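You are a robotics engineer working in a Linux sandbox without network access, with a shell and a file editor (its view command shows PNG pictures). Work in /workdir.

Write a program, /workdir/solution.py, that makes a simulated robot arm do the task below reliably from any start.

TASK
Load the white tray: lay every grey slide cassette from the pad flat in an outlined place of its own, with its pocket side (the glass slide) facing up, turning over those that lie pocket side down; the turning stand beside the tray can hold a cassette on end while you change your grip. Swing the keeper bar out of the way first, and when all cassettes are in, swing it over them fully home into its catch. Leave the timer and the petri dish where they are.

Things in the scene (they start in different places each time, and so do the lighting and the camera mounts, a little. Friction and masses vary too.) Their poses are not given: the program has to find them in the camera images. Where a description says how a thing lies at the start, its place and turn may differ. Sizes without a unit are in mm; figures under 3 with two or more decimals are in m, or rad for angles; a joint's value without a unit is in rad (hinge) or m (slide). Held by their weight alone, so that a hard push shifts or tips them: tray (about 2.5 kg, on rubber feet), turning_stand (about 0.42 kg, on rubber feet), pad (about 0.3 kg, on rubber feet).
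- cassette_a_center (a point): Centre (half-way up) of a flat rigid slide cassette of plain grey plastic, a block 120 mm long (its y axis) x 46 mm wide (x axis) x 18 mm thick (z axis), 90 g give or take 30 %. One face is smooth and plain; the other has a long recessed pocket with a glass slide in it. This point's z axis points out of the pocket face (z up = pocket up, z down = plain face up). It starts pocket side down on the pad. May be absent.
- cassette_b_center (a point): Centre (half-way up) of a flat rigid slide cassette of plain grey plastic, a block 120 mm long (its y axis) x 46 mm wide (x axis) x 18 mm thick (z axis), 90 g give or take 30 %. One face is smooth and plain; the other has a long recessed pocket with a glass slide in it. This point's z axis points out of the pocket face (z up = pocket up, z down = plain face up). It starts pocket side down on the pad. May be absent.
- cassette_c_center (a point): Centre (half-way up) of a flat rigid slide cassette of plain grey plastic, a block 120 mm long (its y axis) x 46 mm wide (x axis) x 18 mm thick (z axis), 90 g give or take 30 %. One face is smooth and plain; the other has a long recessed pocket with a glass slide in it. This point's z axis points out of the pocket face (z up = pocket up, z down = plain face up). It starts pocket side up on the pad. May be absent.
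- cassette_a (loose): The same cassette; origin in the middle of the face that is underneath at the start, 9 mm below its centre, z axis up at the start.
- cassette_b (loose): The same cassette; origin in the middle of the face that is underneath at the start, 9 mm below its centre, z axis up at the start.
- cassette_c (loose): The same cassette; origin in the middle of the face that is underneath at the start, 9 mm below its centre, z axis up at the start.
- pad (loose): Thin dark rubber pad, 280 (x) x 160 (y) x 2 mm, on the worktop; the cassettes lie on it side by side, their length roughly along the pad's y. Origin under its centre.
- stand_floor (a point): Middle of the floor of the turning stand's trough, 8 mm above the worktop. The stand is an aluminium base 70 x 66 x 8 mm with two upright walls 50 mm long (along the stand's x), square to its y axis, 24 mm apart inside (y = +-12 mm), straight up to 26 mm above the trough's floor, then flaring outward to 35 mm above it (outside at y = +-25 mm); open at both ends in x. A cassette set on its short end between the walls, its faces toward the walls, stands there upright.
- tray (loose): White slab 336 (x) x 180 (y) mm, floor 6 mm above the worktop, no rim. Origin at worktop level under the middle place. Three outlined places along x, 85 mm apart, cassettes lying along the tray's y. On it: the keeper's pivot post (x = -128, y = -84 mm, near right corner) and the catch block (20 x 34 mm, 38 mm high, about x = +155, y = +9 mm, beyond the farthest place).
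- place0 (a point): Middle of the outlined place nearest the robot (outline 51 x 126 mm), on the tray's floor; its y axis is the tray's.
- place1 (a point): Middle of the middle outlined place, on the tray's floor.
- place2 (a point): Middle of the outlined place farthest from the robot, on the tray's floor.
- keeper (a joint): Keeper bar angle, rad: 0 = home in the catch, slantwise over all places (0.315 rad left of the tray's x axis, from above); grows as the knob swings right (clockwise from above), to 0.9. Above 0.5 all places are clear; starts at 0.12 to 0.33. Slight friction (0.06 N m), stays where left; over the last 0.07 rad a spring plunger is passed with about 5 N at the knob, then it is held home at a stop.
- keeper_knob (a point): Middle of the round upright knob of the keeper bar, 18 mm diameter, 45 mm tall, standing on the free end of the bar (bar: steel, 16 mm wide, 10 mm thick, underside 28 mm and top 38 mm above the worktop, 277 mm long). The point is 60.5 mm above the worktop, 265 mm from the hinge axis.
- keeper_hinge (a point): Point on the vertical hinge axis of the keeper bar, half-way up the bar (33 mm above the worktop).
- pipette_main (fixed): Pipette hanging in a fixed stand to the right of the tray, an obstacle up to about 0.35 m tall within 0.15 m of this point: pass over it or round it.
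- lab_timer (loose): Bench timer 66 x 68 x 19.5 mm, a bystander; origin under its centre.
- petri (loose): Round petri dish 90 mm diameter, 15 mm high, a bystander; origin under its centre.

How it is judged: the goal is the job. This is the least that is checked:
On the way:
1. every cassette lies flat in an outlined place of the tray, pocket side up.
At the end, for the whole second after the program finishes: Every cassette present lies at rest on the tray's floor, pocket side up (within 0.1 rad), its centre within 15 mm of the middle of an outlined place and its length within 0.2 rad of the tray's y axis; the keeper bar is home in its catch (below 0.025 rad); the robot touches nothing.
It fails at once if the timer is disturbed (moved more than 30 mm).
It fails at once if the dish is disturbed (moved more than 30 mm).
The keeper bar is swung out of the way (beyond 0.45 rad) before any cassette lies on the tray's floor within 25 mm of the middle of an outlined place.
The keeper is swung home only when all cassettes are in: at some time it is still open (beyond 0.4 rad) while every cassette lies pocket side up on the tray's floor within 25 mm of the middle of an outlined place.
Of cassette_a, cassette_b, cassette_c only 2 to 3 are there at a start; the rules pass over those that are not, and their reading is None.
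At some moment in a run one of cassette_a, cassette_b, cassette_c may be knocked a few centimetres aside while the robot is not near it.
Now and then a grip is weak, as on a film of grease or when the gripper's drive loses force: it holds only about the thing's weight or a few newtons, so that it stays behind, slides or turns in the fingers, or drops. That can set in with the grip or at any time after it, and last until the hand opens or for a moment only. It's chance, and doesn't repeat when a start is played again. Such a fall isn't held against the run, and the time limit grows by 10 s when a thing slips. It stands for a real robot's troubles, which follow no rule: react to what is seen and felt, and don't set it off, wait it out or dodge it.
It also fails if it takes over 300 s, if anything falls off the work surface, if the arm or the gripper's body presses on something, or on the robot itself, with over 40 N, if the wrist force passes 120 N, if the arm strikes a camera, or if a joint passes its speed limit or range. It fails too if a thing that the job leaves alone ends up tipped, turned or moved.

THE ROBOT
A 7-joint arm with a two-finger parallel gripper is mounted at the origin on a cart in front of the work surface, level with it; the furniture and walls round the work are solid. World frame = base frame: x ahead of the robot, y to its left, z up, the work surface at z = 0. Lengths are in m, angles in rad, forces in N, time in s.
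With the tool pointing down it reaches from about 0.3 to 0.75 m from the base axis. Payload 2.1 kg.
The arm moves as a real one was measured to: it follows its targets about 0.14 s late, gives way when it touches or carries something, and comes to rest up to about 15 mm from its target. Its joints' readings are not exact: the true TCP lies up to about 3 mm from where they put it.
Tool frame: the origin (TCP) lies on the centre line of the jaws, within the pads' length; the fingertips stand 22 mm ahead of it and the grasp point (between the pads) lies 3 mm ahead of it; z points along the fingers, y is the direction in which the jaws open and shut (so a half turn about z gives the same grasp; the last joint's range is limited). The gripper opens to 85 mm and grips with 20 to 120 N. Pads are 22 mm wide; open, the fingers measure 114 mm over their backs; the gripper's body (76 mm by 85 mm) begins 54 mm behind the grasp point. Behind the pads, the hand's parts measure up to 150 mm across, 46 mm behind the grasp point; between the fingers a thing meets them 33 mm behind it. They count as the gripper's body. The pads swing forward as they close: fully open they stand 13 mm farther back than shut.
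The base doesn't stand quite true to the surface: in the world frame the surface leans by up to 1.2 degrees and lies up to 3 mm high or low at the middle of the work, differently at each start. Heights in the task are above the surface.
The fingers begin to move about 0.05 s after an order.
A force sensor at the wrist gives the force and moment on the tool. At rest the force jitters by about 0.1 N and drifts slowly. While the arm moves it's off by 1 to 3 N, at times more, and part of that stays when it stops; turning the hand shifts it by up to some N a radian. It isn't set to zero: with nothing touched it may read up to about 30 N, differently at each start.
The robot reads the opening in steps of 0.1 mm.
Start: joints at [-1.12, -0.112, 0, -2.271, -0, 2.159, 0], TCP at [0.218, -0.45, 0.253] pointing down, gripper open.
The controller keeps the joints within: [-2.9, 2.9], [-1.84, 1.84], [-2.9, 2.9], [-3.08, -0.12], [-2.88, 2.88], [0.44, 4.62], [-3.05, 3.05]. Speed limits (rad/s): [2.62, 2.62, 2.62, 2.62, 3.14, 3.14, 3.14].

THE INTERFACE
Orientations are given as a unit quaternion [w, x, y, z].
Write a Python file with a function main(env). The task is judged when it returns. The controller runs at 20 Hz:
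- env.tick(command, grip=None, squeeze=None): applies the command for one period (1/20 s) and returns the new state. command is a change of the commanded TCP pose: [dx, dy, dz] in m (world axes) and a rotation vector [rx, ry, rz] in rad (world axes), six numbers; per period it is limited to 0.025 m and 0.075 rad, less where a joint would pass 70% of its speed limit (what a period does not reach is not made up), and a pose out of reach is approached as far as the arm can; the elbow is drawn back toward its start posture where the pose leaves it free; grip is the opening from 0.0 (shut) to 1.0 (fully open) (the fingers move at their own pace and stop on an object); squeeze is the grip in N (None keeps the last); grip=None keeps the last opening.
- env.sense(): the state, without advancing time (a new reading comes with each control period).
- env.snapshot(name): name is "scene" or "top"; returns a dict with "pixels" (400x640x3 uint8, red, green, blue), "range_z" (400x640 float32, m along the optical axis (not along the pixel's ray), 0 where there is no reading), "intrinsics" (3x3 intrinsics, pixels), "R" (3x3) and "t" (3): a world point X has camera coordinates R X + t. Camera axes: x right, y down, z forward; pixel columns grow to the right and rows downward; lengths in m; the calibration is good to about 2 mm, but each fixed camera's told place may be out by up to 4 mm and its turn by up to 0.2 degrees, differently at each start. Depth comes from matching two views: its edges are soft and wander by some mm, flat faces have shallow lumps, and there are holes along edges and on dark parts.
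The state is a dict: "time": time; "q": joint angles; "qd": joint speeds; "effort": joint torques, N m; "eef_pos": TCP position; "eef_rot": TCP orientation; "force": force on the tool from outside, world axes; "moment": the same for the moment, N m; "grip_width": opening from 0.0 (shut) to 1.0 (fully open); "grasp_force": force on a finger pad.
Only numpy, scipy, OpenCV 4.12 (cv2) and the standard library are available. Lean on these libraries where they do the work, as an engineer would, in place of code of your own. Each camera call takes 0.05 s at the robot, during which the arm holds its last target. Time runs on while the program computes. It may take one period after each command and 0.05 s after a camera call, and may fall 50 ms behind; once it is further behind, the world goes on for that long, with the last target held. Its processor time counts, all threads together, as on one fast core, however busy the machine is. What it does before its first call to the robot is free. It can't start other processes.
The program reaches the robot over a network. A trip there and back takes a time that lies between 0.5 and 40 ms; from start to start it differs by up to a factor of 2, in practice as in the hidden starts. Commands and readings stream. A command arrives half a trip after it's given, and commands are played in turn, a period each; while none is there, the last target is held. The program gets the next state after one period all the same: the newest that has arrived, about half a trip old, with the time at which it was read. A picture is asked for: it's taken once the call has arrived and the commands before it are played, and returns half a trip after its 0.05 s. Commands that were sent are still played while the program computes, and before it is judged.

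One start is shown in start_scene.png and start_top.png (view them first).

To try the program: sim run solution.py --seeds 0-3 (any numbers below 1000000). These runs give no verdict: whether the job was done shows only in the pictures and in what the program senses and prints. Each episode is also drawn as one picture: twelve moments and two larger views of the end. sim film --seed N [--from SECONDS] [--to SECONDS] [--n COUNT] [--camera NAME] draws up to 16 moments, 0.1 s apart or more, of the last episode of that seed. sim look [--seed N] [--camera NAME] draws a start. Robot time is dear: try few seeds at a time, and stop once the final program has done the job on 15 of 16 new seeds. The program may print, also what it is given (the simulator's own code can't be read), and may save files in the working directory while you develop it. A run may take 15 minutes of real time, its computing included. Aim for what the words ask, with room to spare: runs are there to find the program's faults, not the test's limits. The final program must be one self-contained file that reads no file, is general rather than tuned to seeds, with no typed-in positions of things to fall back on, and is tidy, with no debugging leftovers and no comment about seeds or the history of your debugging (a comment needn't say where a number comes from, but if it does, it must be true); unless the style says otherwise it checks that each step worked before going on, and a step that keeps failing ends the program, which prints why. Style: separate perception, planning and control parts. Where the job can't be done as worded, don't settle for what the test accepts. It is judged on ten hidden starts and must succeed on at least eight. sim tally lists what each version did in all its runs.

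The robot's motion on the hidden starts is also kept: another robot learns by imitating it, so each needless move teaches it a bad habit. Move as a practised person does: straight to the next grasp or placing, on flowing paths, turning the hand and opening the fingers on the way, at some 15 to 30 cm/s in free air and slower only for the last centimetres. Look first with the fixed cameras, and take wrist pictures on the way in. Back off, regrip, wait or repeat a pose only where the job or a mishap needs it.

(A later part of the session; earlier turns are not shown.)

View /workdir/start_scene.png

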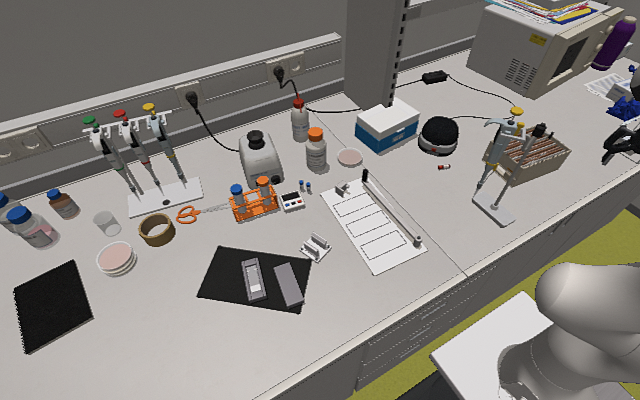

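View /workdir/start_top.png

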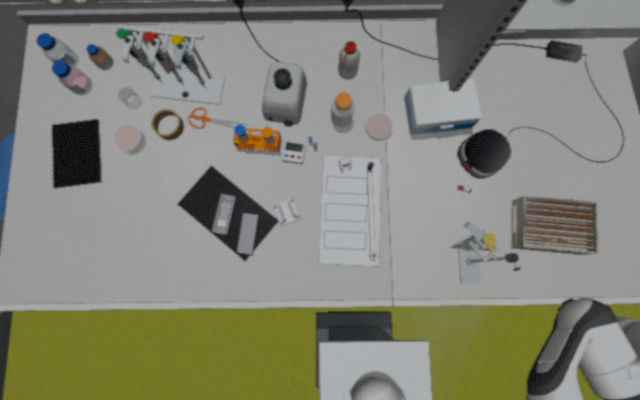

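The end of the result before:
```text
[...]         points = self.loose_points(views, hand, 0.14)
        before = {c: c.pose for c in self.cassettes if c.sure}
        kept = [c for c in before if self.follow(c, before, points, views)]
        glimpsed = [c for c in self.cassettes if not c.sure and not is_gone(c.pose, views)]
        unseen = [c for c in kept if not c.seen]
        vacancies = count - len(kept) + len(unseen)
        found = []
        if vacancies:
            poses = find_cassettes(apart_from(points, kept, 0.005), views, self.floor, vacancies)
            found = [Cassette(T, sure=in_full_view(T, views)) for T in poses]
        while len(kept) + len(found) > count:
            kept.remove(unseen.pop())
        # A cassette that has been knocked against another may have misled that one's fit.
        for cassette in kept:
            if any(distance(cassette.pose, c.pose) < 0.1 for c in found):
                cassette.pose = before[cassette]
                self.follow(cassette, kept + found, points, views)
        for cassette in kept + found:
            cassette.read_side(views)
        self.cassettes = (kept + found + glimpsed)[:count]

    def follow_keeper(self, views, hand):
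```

```bash
cd /workdir && cat > dev/ends.py <<'E'
import cv2,sys,glob,os,numpy as np
T=[]
for s in sys.argv[1:]:
    f=max(glob.glob(f'/workdir/pics/film_*_{s}.png'),key=os.path.getmtime); im=cv2.imread(f)
    a=cv2.resize(im[800:1060,790:1090],None,fx=2,fy=2,interpolation=cv2.INTER_CUBIC); b=cv2.resize(im[40:210,70:270],(300,255)); c=cv2.resize(im[490:660,970:1170],(300,265))
    a=np.hstack([np.vstack([b,c]),a]); cv2.putText(a,s,(305,25),0,.9,(0,0,255),2); T.append(a)
if len(T)%2: T.append(0*T[0])
cv2.imwrite('/workdir/pics/a.png',np.vstack([np.hstack(T[i:i+2]) for i in range(0,len(T),2)]))
E
md5sum solution.py; sim run solution.py --seeds 200-203 && python3 dev/ends.py 200 201 202 203
```

View /workdir/pics/a.png

```text
9916dced3be19b15c0f276027edd78b5  solution.py
seed 200: ran (64.16 s, 1.87 s of it while the program computed)
  peaks (forces smoothed over 0.04 s; joint_speed as a share of its limit): {'wrist_N': 10.24, 'joint_speed': 0.67}
  printed:
    14.7 s: a cassette cannot be grasped where it lies; nudging it
    24.6 s: a finger landed on something
    Done: every cassette is in the tray and the keeper is home.
seed 201: ran (43.65 s, 0.62 s of it while the program computed)
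  peaks (forces smoothed over 0.04 s; joint_speed as a share of its limit): {'wrist_N': 11.58, 'joint_speed': 0.56}
  printed:
    Done: every cassette is in the tray and the keeper is home.
seed 202: ran (56.55 s, 0.76 s of it while the program computed)
  peaks (forces smoothed over 0.04 s; joint_speed as a share of its limit): {'wrist_N': 7.85, 'joint_speed': 0.57}
  printed:
    Done: every cassette is in the tray and the keeper is home.
seed 203: ran (69.72 s, 2.34 s of it while the program computed)
  peaks (forces smoothed over 0.04 s; joint_speed as a share of its limit): {'wrist_N': 11.7, 'joint_speed': 0.67}
  printed:
    28.7 s: a cassette cannot be grasped where it lies; nudging it
    33.1 s: a cassette cannot be grasped where it lies; nudging it
    35.9 s: a cassette cannot be grasped where it lies; nudging it
    38.9 s: a cassette cannot be grasped where it lies; nudging it
    40.5 s: a finger landed on something
    Done: every cassette is in the tray and the keeper is home.
seed 200 drawn, picture: /workdir/pics/film_50_200.png
seed 201 drawn, picture: /workdir/pics/film_50_201.png
seed 202 drawn, picture: /workdir/pics/film_50_202.png
seed 203 drawn, picture: /workdir/pics/film_50_203.png
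4 run
```

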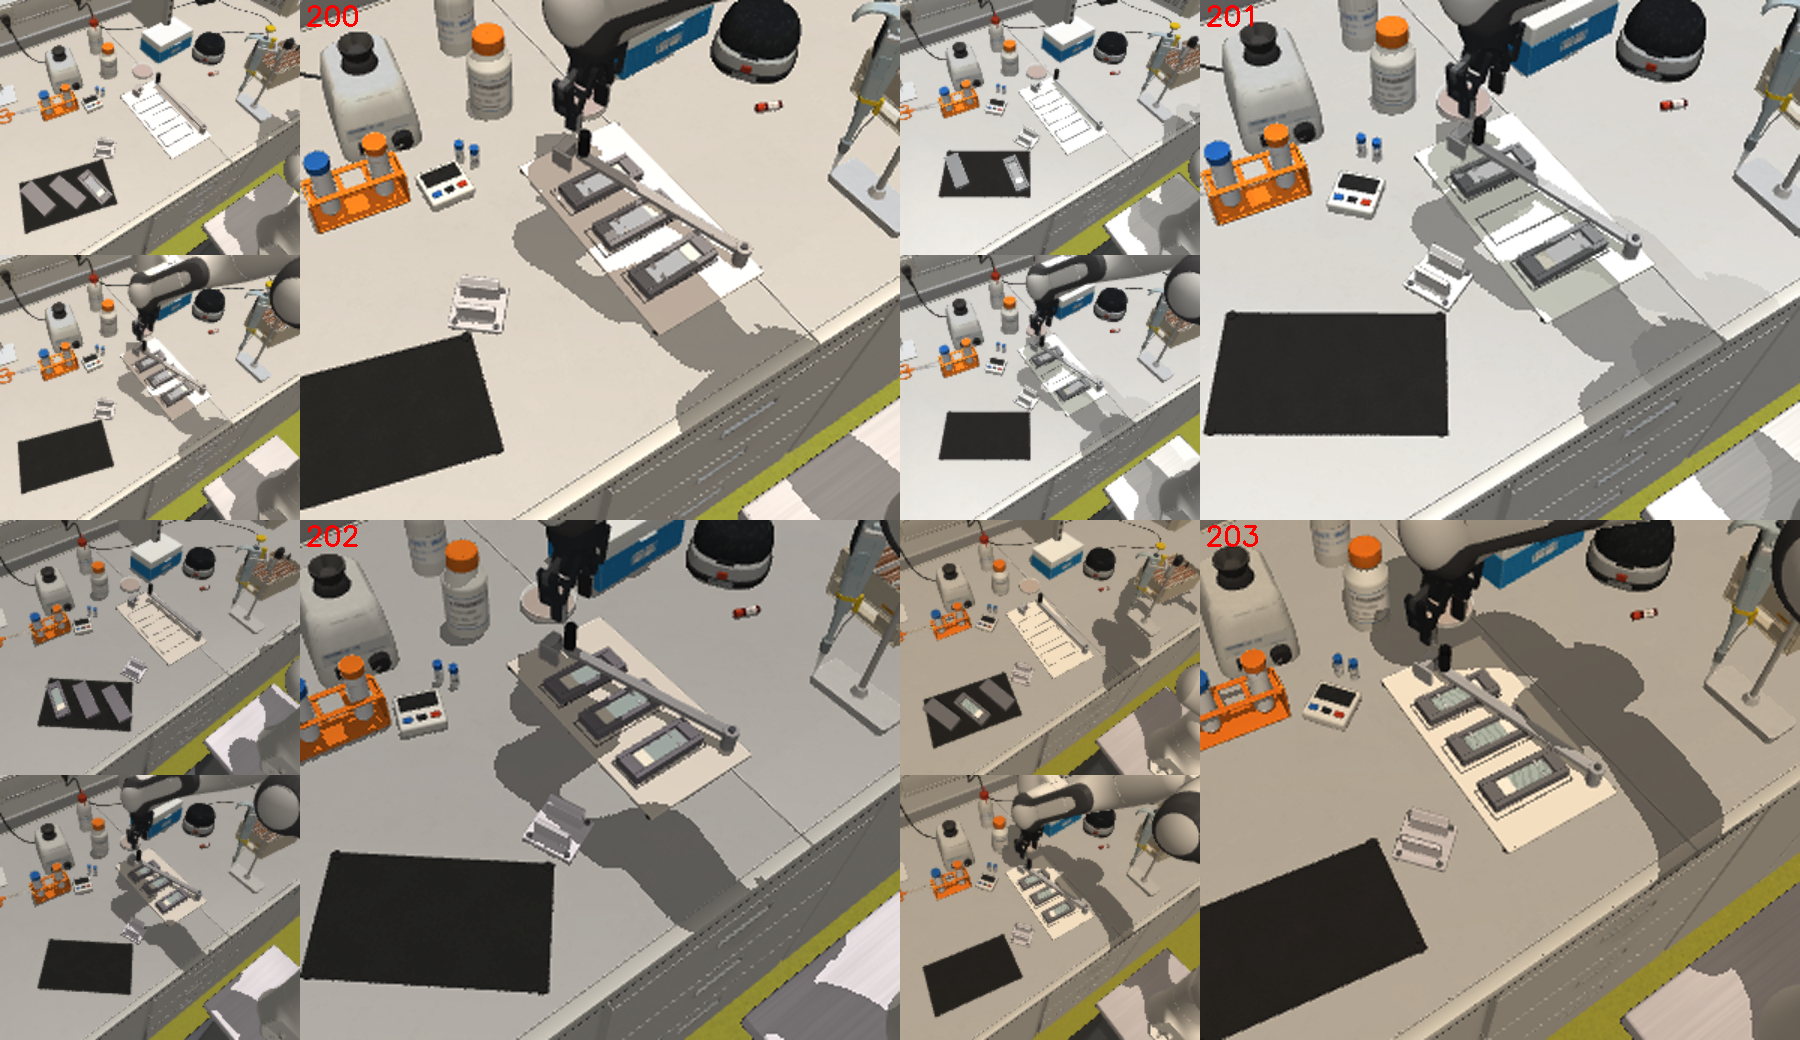

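```bash
cd /workdir && python3 dev/mk.py && (sim run dev/traced.py --seeds 203; sim run dev/traced.py --seeds 200) > /tmp/o.txt; for f in $(grep -o 'data/r_[0-9.]*[0-9]' /tmp/o.txt); do echo $f; grep -v "held_pose\|upper_end" $f.txt| cut -c1-200 | head -52; done
```

```text
data/r_0.44698
  start 0.58 k=0.225 st=[451.6 230.9] 40 [474.  516.1  11. ] -69 z-1.00 | [436.5 428.7  11. ] 107 z1.00 | [435.2 339.2  11. ] -74 z-1.00 tray [537.4  64.6] -2.9
  4.60-5.45 descend h=1.1 off=[ 0.7 -1.5]
  5.85-7.25 crank False
  7.40-7.40 update km=0.77 k=0.765 st=[451.6 230.9] 40 [474.  516.1  11. ] -69 z-1.00 | [436.5 428.7  11. ] 107 z1.00 | [435.2 339.2  11. ] -74 z-1.00
  7.40-7.40 next_transfer stand open 66 g=[  0.  -13.9 -14.5] from [435.2 339.2  11. ]
  10.23-10.23 update km=9 k=0.765 st=[451.6 230.9] 40 [474.  516.1  11. ] -69 z-1.00 | [436.5 428.7  11. ] 107 z1.00 | [435.2 339.2  11. ] -74 z-1.00
  10.23-10.93 descend h=0.3 off=[-1.3 -0.9]
12.0 s: the fingers lost their hold
  12.24-12.24 update km=0.754 k=0.765 st=[451.6 230.9] 40 [474.  516.1  11. ] -69 z-1.00 | [436.5 428.7  11. ] 107 z1.00 | [446.4 338.8  11. ] 105 z1.00?
  14.59-14.59 update km=0.759 k=0.765 st=[451.6 230.9] 40 [474.  516.1  11. ] -69 z-1.00 | [436.5 428.7  11. ] 107 z1.00 | [446.4 338.8  11. ] -75 z-1.00
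  14.59-14.59 next_transfer stand open 66 g=[  0.  -13.9 -14.5] from [446.4 338.8  11. ]
  16.89-16.89 update km=9 k=0.765 st=[451.6 230.9] 40 [474.  516.1  11. ] -69 z-1.00 | [446.4 338.8  11. ] -75 z-1.00 | [383.4 420.3  11. ] 110 z1.00
  16.89-17.66 descend h=0.1 off=[-1.6 -1. ]
  20.17-20.17 update km=0.765 k=0.765 st=[451.6 230.9] 40 [474.  516.1  11. ] -69 z-1.00 | [383.4 420.3  11. ] 110 z1.00
  20.17-21.37 descend h=3.7 off=[ 1.  -0.2]
  21.47-21.47 next_transfer tray open 82 g=[  0.  -13.9  14.5] from [452.4 231.   68. ]
  23.52-23.52 update km=0.763 k=0.765 st=[451.6 230.9] 40 [474.  516.1  11. ] -69 z-1.00 | [383.4 420.3  11. ] 110 z1.00 | [452.4 231.   68. ] -140 z-0.00
  23.52-24.27 descend h=0.9 off=[-0.7  1.6]
  27.12-27.12 update km=0.755 k=0.765 st=[451.6 230.9] 40 [474.  516.1  11. ] -69 z-1.00 | [383.4 420.3  11. ] 110 z1.00
  27.12-27.93 descend h=0.2 off=[-0.3 -0.3]
  28.07-28.07 update km=9 k=0.765 st=[451.6 230.9] 40 [474.  516.1  11. ] -69 z-1.00 | [383.4 420.3  11. ] 110 z1.00 | [452.2  68.5  15. ] 177 z1.00u
  28.07-28.07 next_transfer tray open 66 g=[ 0.   0.  12.4] from [383.4 420.3  11. ]
  30.93-30.93 update km=9 k=0.765 st=[451.6 230.9] 40 [474.  516.1  11. ] -69 z-1.00 | [383.4 420.3  11. ] 110 z1.00 | [452.2  68.5  15. ] 177 z1.00u
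  30.93-31.77 descend h=0.5 off=[-0.2  0.6]
  34.48-34.48 update km=9 k=0.765 st=[451.6 230.9] 40 [474.  516.1  11. ] -69 z-1.00 | [452.2  68.5  15. ] 177 z1.00
  34.48-35.43 descend h=-0.9 off=[0.5 0.4]
  35.58-35.58 update km=9 k=0.765 st=[451.6 230.9] 40 [474.  516.1  11. ] -69 z-1.00 | [452.2  68.5  15. ] 177 z1.00 | [537.9  65.   15. ] 177 z1.00
  35.58-35.58 next_transfer None
  35.58-35.58 nudge [474.  516.1  11. ] top False start [489.9 475.1  29.9] push [-14.4  37.3   0. ]
35.6 s: a cassette cannot be grasped where it lies; nudging it
  38.20-38.95 descend h=0.9 off=[ 0.2 -1.5]
  40.01-40.01 update km=0.753 k=0.765 st=[451.6 230.9] 40 [463.2 544.1  11. ] -69 z-1.00u | [452.2  68.5  15. ] 177 z1.00 | [537.9  65.   15. ] 177 z1.00
  40.01-40.01 next_transfer None
  40.01-40.01 nudge [463.2 544.1  11. ] top False start [479.1 503.   29.9] push [-14.4  37.3   0. ]
40.0 s: a cassette cannot be grasped where it lies; nudging it
  40.98-41.83 descend h=1.4 off=[-0.8 -2. ]
  42.89-42.89 update km=0.765 k=0.765 st=[451.6 230.9] 40 [452.4 572.1  11. ] -69 z-1.00u | [452.2  68.5  15. ] 177 z1.00 | [537.9  65.   15. ] 177 z1.00
  42.89-42.89 next_transfer None
  42.89-42.89 nudge [452.4 572.1  11. ] top False start [468.2 531.   29.9] push [-14.4  37.3   0. ]
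42.9 s: a cassette cannot be grasped where it lies; nudging it
  43.84-44.74 descend h=1.1 off=[-1.2 -1.8]
  45.80-45.80 update km=0.759 k=0.765 st=[451.6 230.9] 40 [441.6 600.   11. ] -69 z-1.00u | [452.2  68.5  15. ] 177 z1.00 | [537.9  65.   15. ] 177 z1.00
  45.80-45.80 next_transfer None
  45.80-45.80 nudge [441.6 600.   11. ] top False start [425.7 641.1  27.9] push [ 14.4 -37.3   0. ]
45.8 s: a cassette cannot be grasped where it lies; nudging it
  47.18-47.48 descend h=15.0 off=[-3.7  1. ]
47.5 s: a finger landed on something
  47.59-47.59 update km=0.766 k=0.765 st=[451.6 230.9] 40 [452.2  68.5  15. ] 177 z1.00 | [537.9  65.   15. ] 177 z1.00 | [422.7 586.3  10.9] 149 z1.00?~
  51.30-51.30 update km=0.759 k=0.765 st=[451.6 230.9] 40 [452.2  68.5  15. ] 177 z1.00 | [537.9  65.   15. ] 177 z1.00 | [423.2 592.2   9. ] -23 z-1.00
  51.30-51.30 next_transfer stand open 66 g=[  0.   13.9 -14.5] from [423.2 592.2   9. ]
  54.63-54.63 update km=9 k=0.765 st=[451.6 230.9] 40 [452.2  68.5  15. ] 177 z1.00 | [537.9  65.   15. ] 177 z1.00 | [423.2 592.2   9. ] -23 z-1.00
  54.63-55.38 descend h=1.3 off=[-1.1 -0.3]
data/r_0.45683
  start 0.57 k=0.300 st=[516.4 280.8] 50 [468.9 541.5  11. ] -73 z-1.00 | [411.2 375.6  11. ] 102 z1.00 | [439.5 455.4  11. ] -69 z-1.00 tray [522.5  30.9] 0.6
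  4.49-5.34 descend h=1.0 off=[ 0.4 -1.6]
  5.74-6.99 crank False
  7.14-7.14 update km=0.797 k=0.764 st=[516.4 280.8] 50 [468.9 541.5  11. ] -73 z-1.00 | [411.2 375.6  11. ] 102 z1.00 | [439.5 455.4  11. ] -69 z-1.00
  7.14-7.14 next_transfer tray open 66 g=[ 0.  32.  12.4] from [411.2 375.6  11. ]
  10.13-10.13 update km=9 k=0.764 st=[516.4 280.8] 50 [468.9 541.5  11. ] -73 z-1.00 | [411.2 375.6  11. ] 102 z1.00 | [439.5 455.4  11. ] -69 z-1.00
  10.13-10.88 descend h=0.8 off=[-0.2 -1.1]
  13.54-13.54 update km=9 k=0.764 st=[516.4 280.8] 50 [468.9 541.5  11. ] -73 z-1.00 | [439.5 455.4  11. ] -69 z-1.00
  13.54-14.54 descend h=-1.6 off=[0.9 0.2]
  14.69-14.69 update km=9 k=0.764 st=[516.4 280.8] 50 [468.9 541.5  11. ] -73 z-1.00 | [439.5 455.4  11. ] -69 z-1.00 | [434.4  26.8  15. ] -180 z1.00
  14.69-14.69 next_transfer None
  14.69-14.69 nudge [468.9 541.5  11. ] top False start [391.6 517.3  29.9] push [38.2 11.9  0. ]
14.7 s: a cassette cannot be grasped where it lies; nudging it
  18.21-18.91 descend h=1.2 off=[ 0.2 -1.9]
  19.97-19.97 update km=0.767 k=0.764 st=[516.4 280.8] 50 [497.6 550.4  11. ] -73 z-1.00u | [444.4 457.2  11. ] -71 z-1.00 | [434.4  26.8  15. ] -180 z1.00
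  19.97-19.97 next_transfer stand open 57 g=[  0.   13.9 -14.5] from [497.6 550.4  11. ]
  23.37-23.37 update km=0.761 k=0.764 st=[516.4 280.8] 50 [453.  462.2  11. ] -74 z-1.00 | [434.4  26.8  15. ] -180 z1.00 | [534.2 582.3  11. ] 91 z1.00?
23.4 s: the cassette is not where it was
  23.53-23.53 update km=0.771 k=0.764 st=[516.4 280.8] 50 [453.  462.2  11. ] -74 z-1.00 | [434.4  26.8  15. ] -180 z1.00 | [534.2 582.3  11. ] 91 z1.00?
  27.61-27.61 update km=0.771 k=0.764 st=[516.4 280.8] 50 [462.2 465.1  11. ] -74 z-1.00 | [434.4  26.8  15. ] -180 z1.00 | [534.2 582.3  11. ] -89 z-1.00
  27.61-27.61 next_transfer None
  27.61-27.61 nudge None
  27.61-27.61 next_transfer None
  27.61-27.61 nudge None
27.6 s: no cassette can be grasped or nudged free
  29.12-29.12 update km=0.793 k=0.764 st=[516.4 280.8] 50 [434.4  26.8  15. ] -180 z1.00 | [463.  464.6  11. ] -75 z-1.00 | [535.2 582.5  11. ] -89 z-1.00
  29.12-29.12 next_transfer None
  29.12-29.12 nudge None
  29.12-29.12 next_transfer None
  29.12-29.12 nudge None
29.1 s: no cassette can be grasped or nudged free
  30.68-30.68 update km=0.77 k=0.764 st=[516.4 280.8] 50 [434.4  26.8  15. ] -180 z1.00 | [463.3 465.1  11. ] -74 z-1.00 | [534.8 582.3  11. ] -89 z-1.00
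  30.68-30.68 next_transfer None
  30.68-30.68 nudge None
  30.68-30.68 next_transfer None
  30.68-30.68 nudge None
30.7 s: no cassette can be grasped or nudged free
  32.23-32.23 update km=0.772 k=0.764 st=[516.4 280.8] 50 [434.4  26.8  15. ] -180 z1.00 | [464.2 465.3  11. ] -74 z-1.00 | [534.9 582.5  11. ] -89 z-1.00
  32.23-32.23 next_transfer None
  32.23-32.23 nudge None
  32.23-32.23 next_transfer None
  32.23-32.23 nudge None
32.2 s: no cassette can be grasped or nudged free
  33.82-33.82 update km=0.764 k=0.764 st=[516.4 280.8] 50 [434.4  26.8  15. ] -180 z1.00 | [463.  465.3  11. ] -74 z-1.00 | [534.9 582.3  11. ] -89 z-1.00
  33.82-33.82 next_transfer None
  33.82-33.82 nudge None
  33.82-33.82 next_transfer None
  33.82-33.82 nudge None
33.8 s: no cassette can be grasped or nudged free
  35.36-35.36 update km=0.771 k=0.764 st=[516.4 280.8] 50 [434.4  26.8  15. ] -180 z1.00 | [463.5 465.6  11. ] -74 z-1.00 | [535.  582.5  11. ] -89 z-1.00
  35.36-35.36 next_transfer None
  35.36-35.36 nudge None
```

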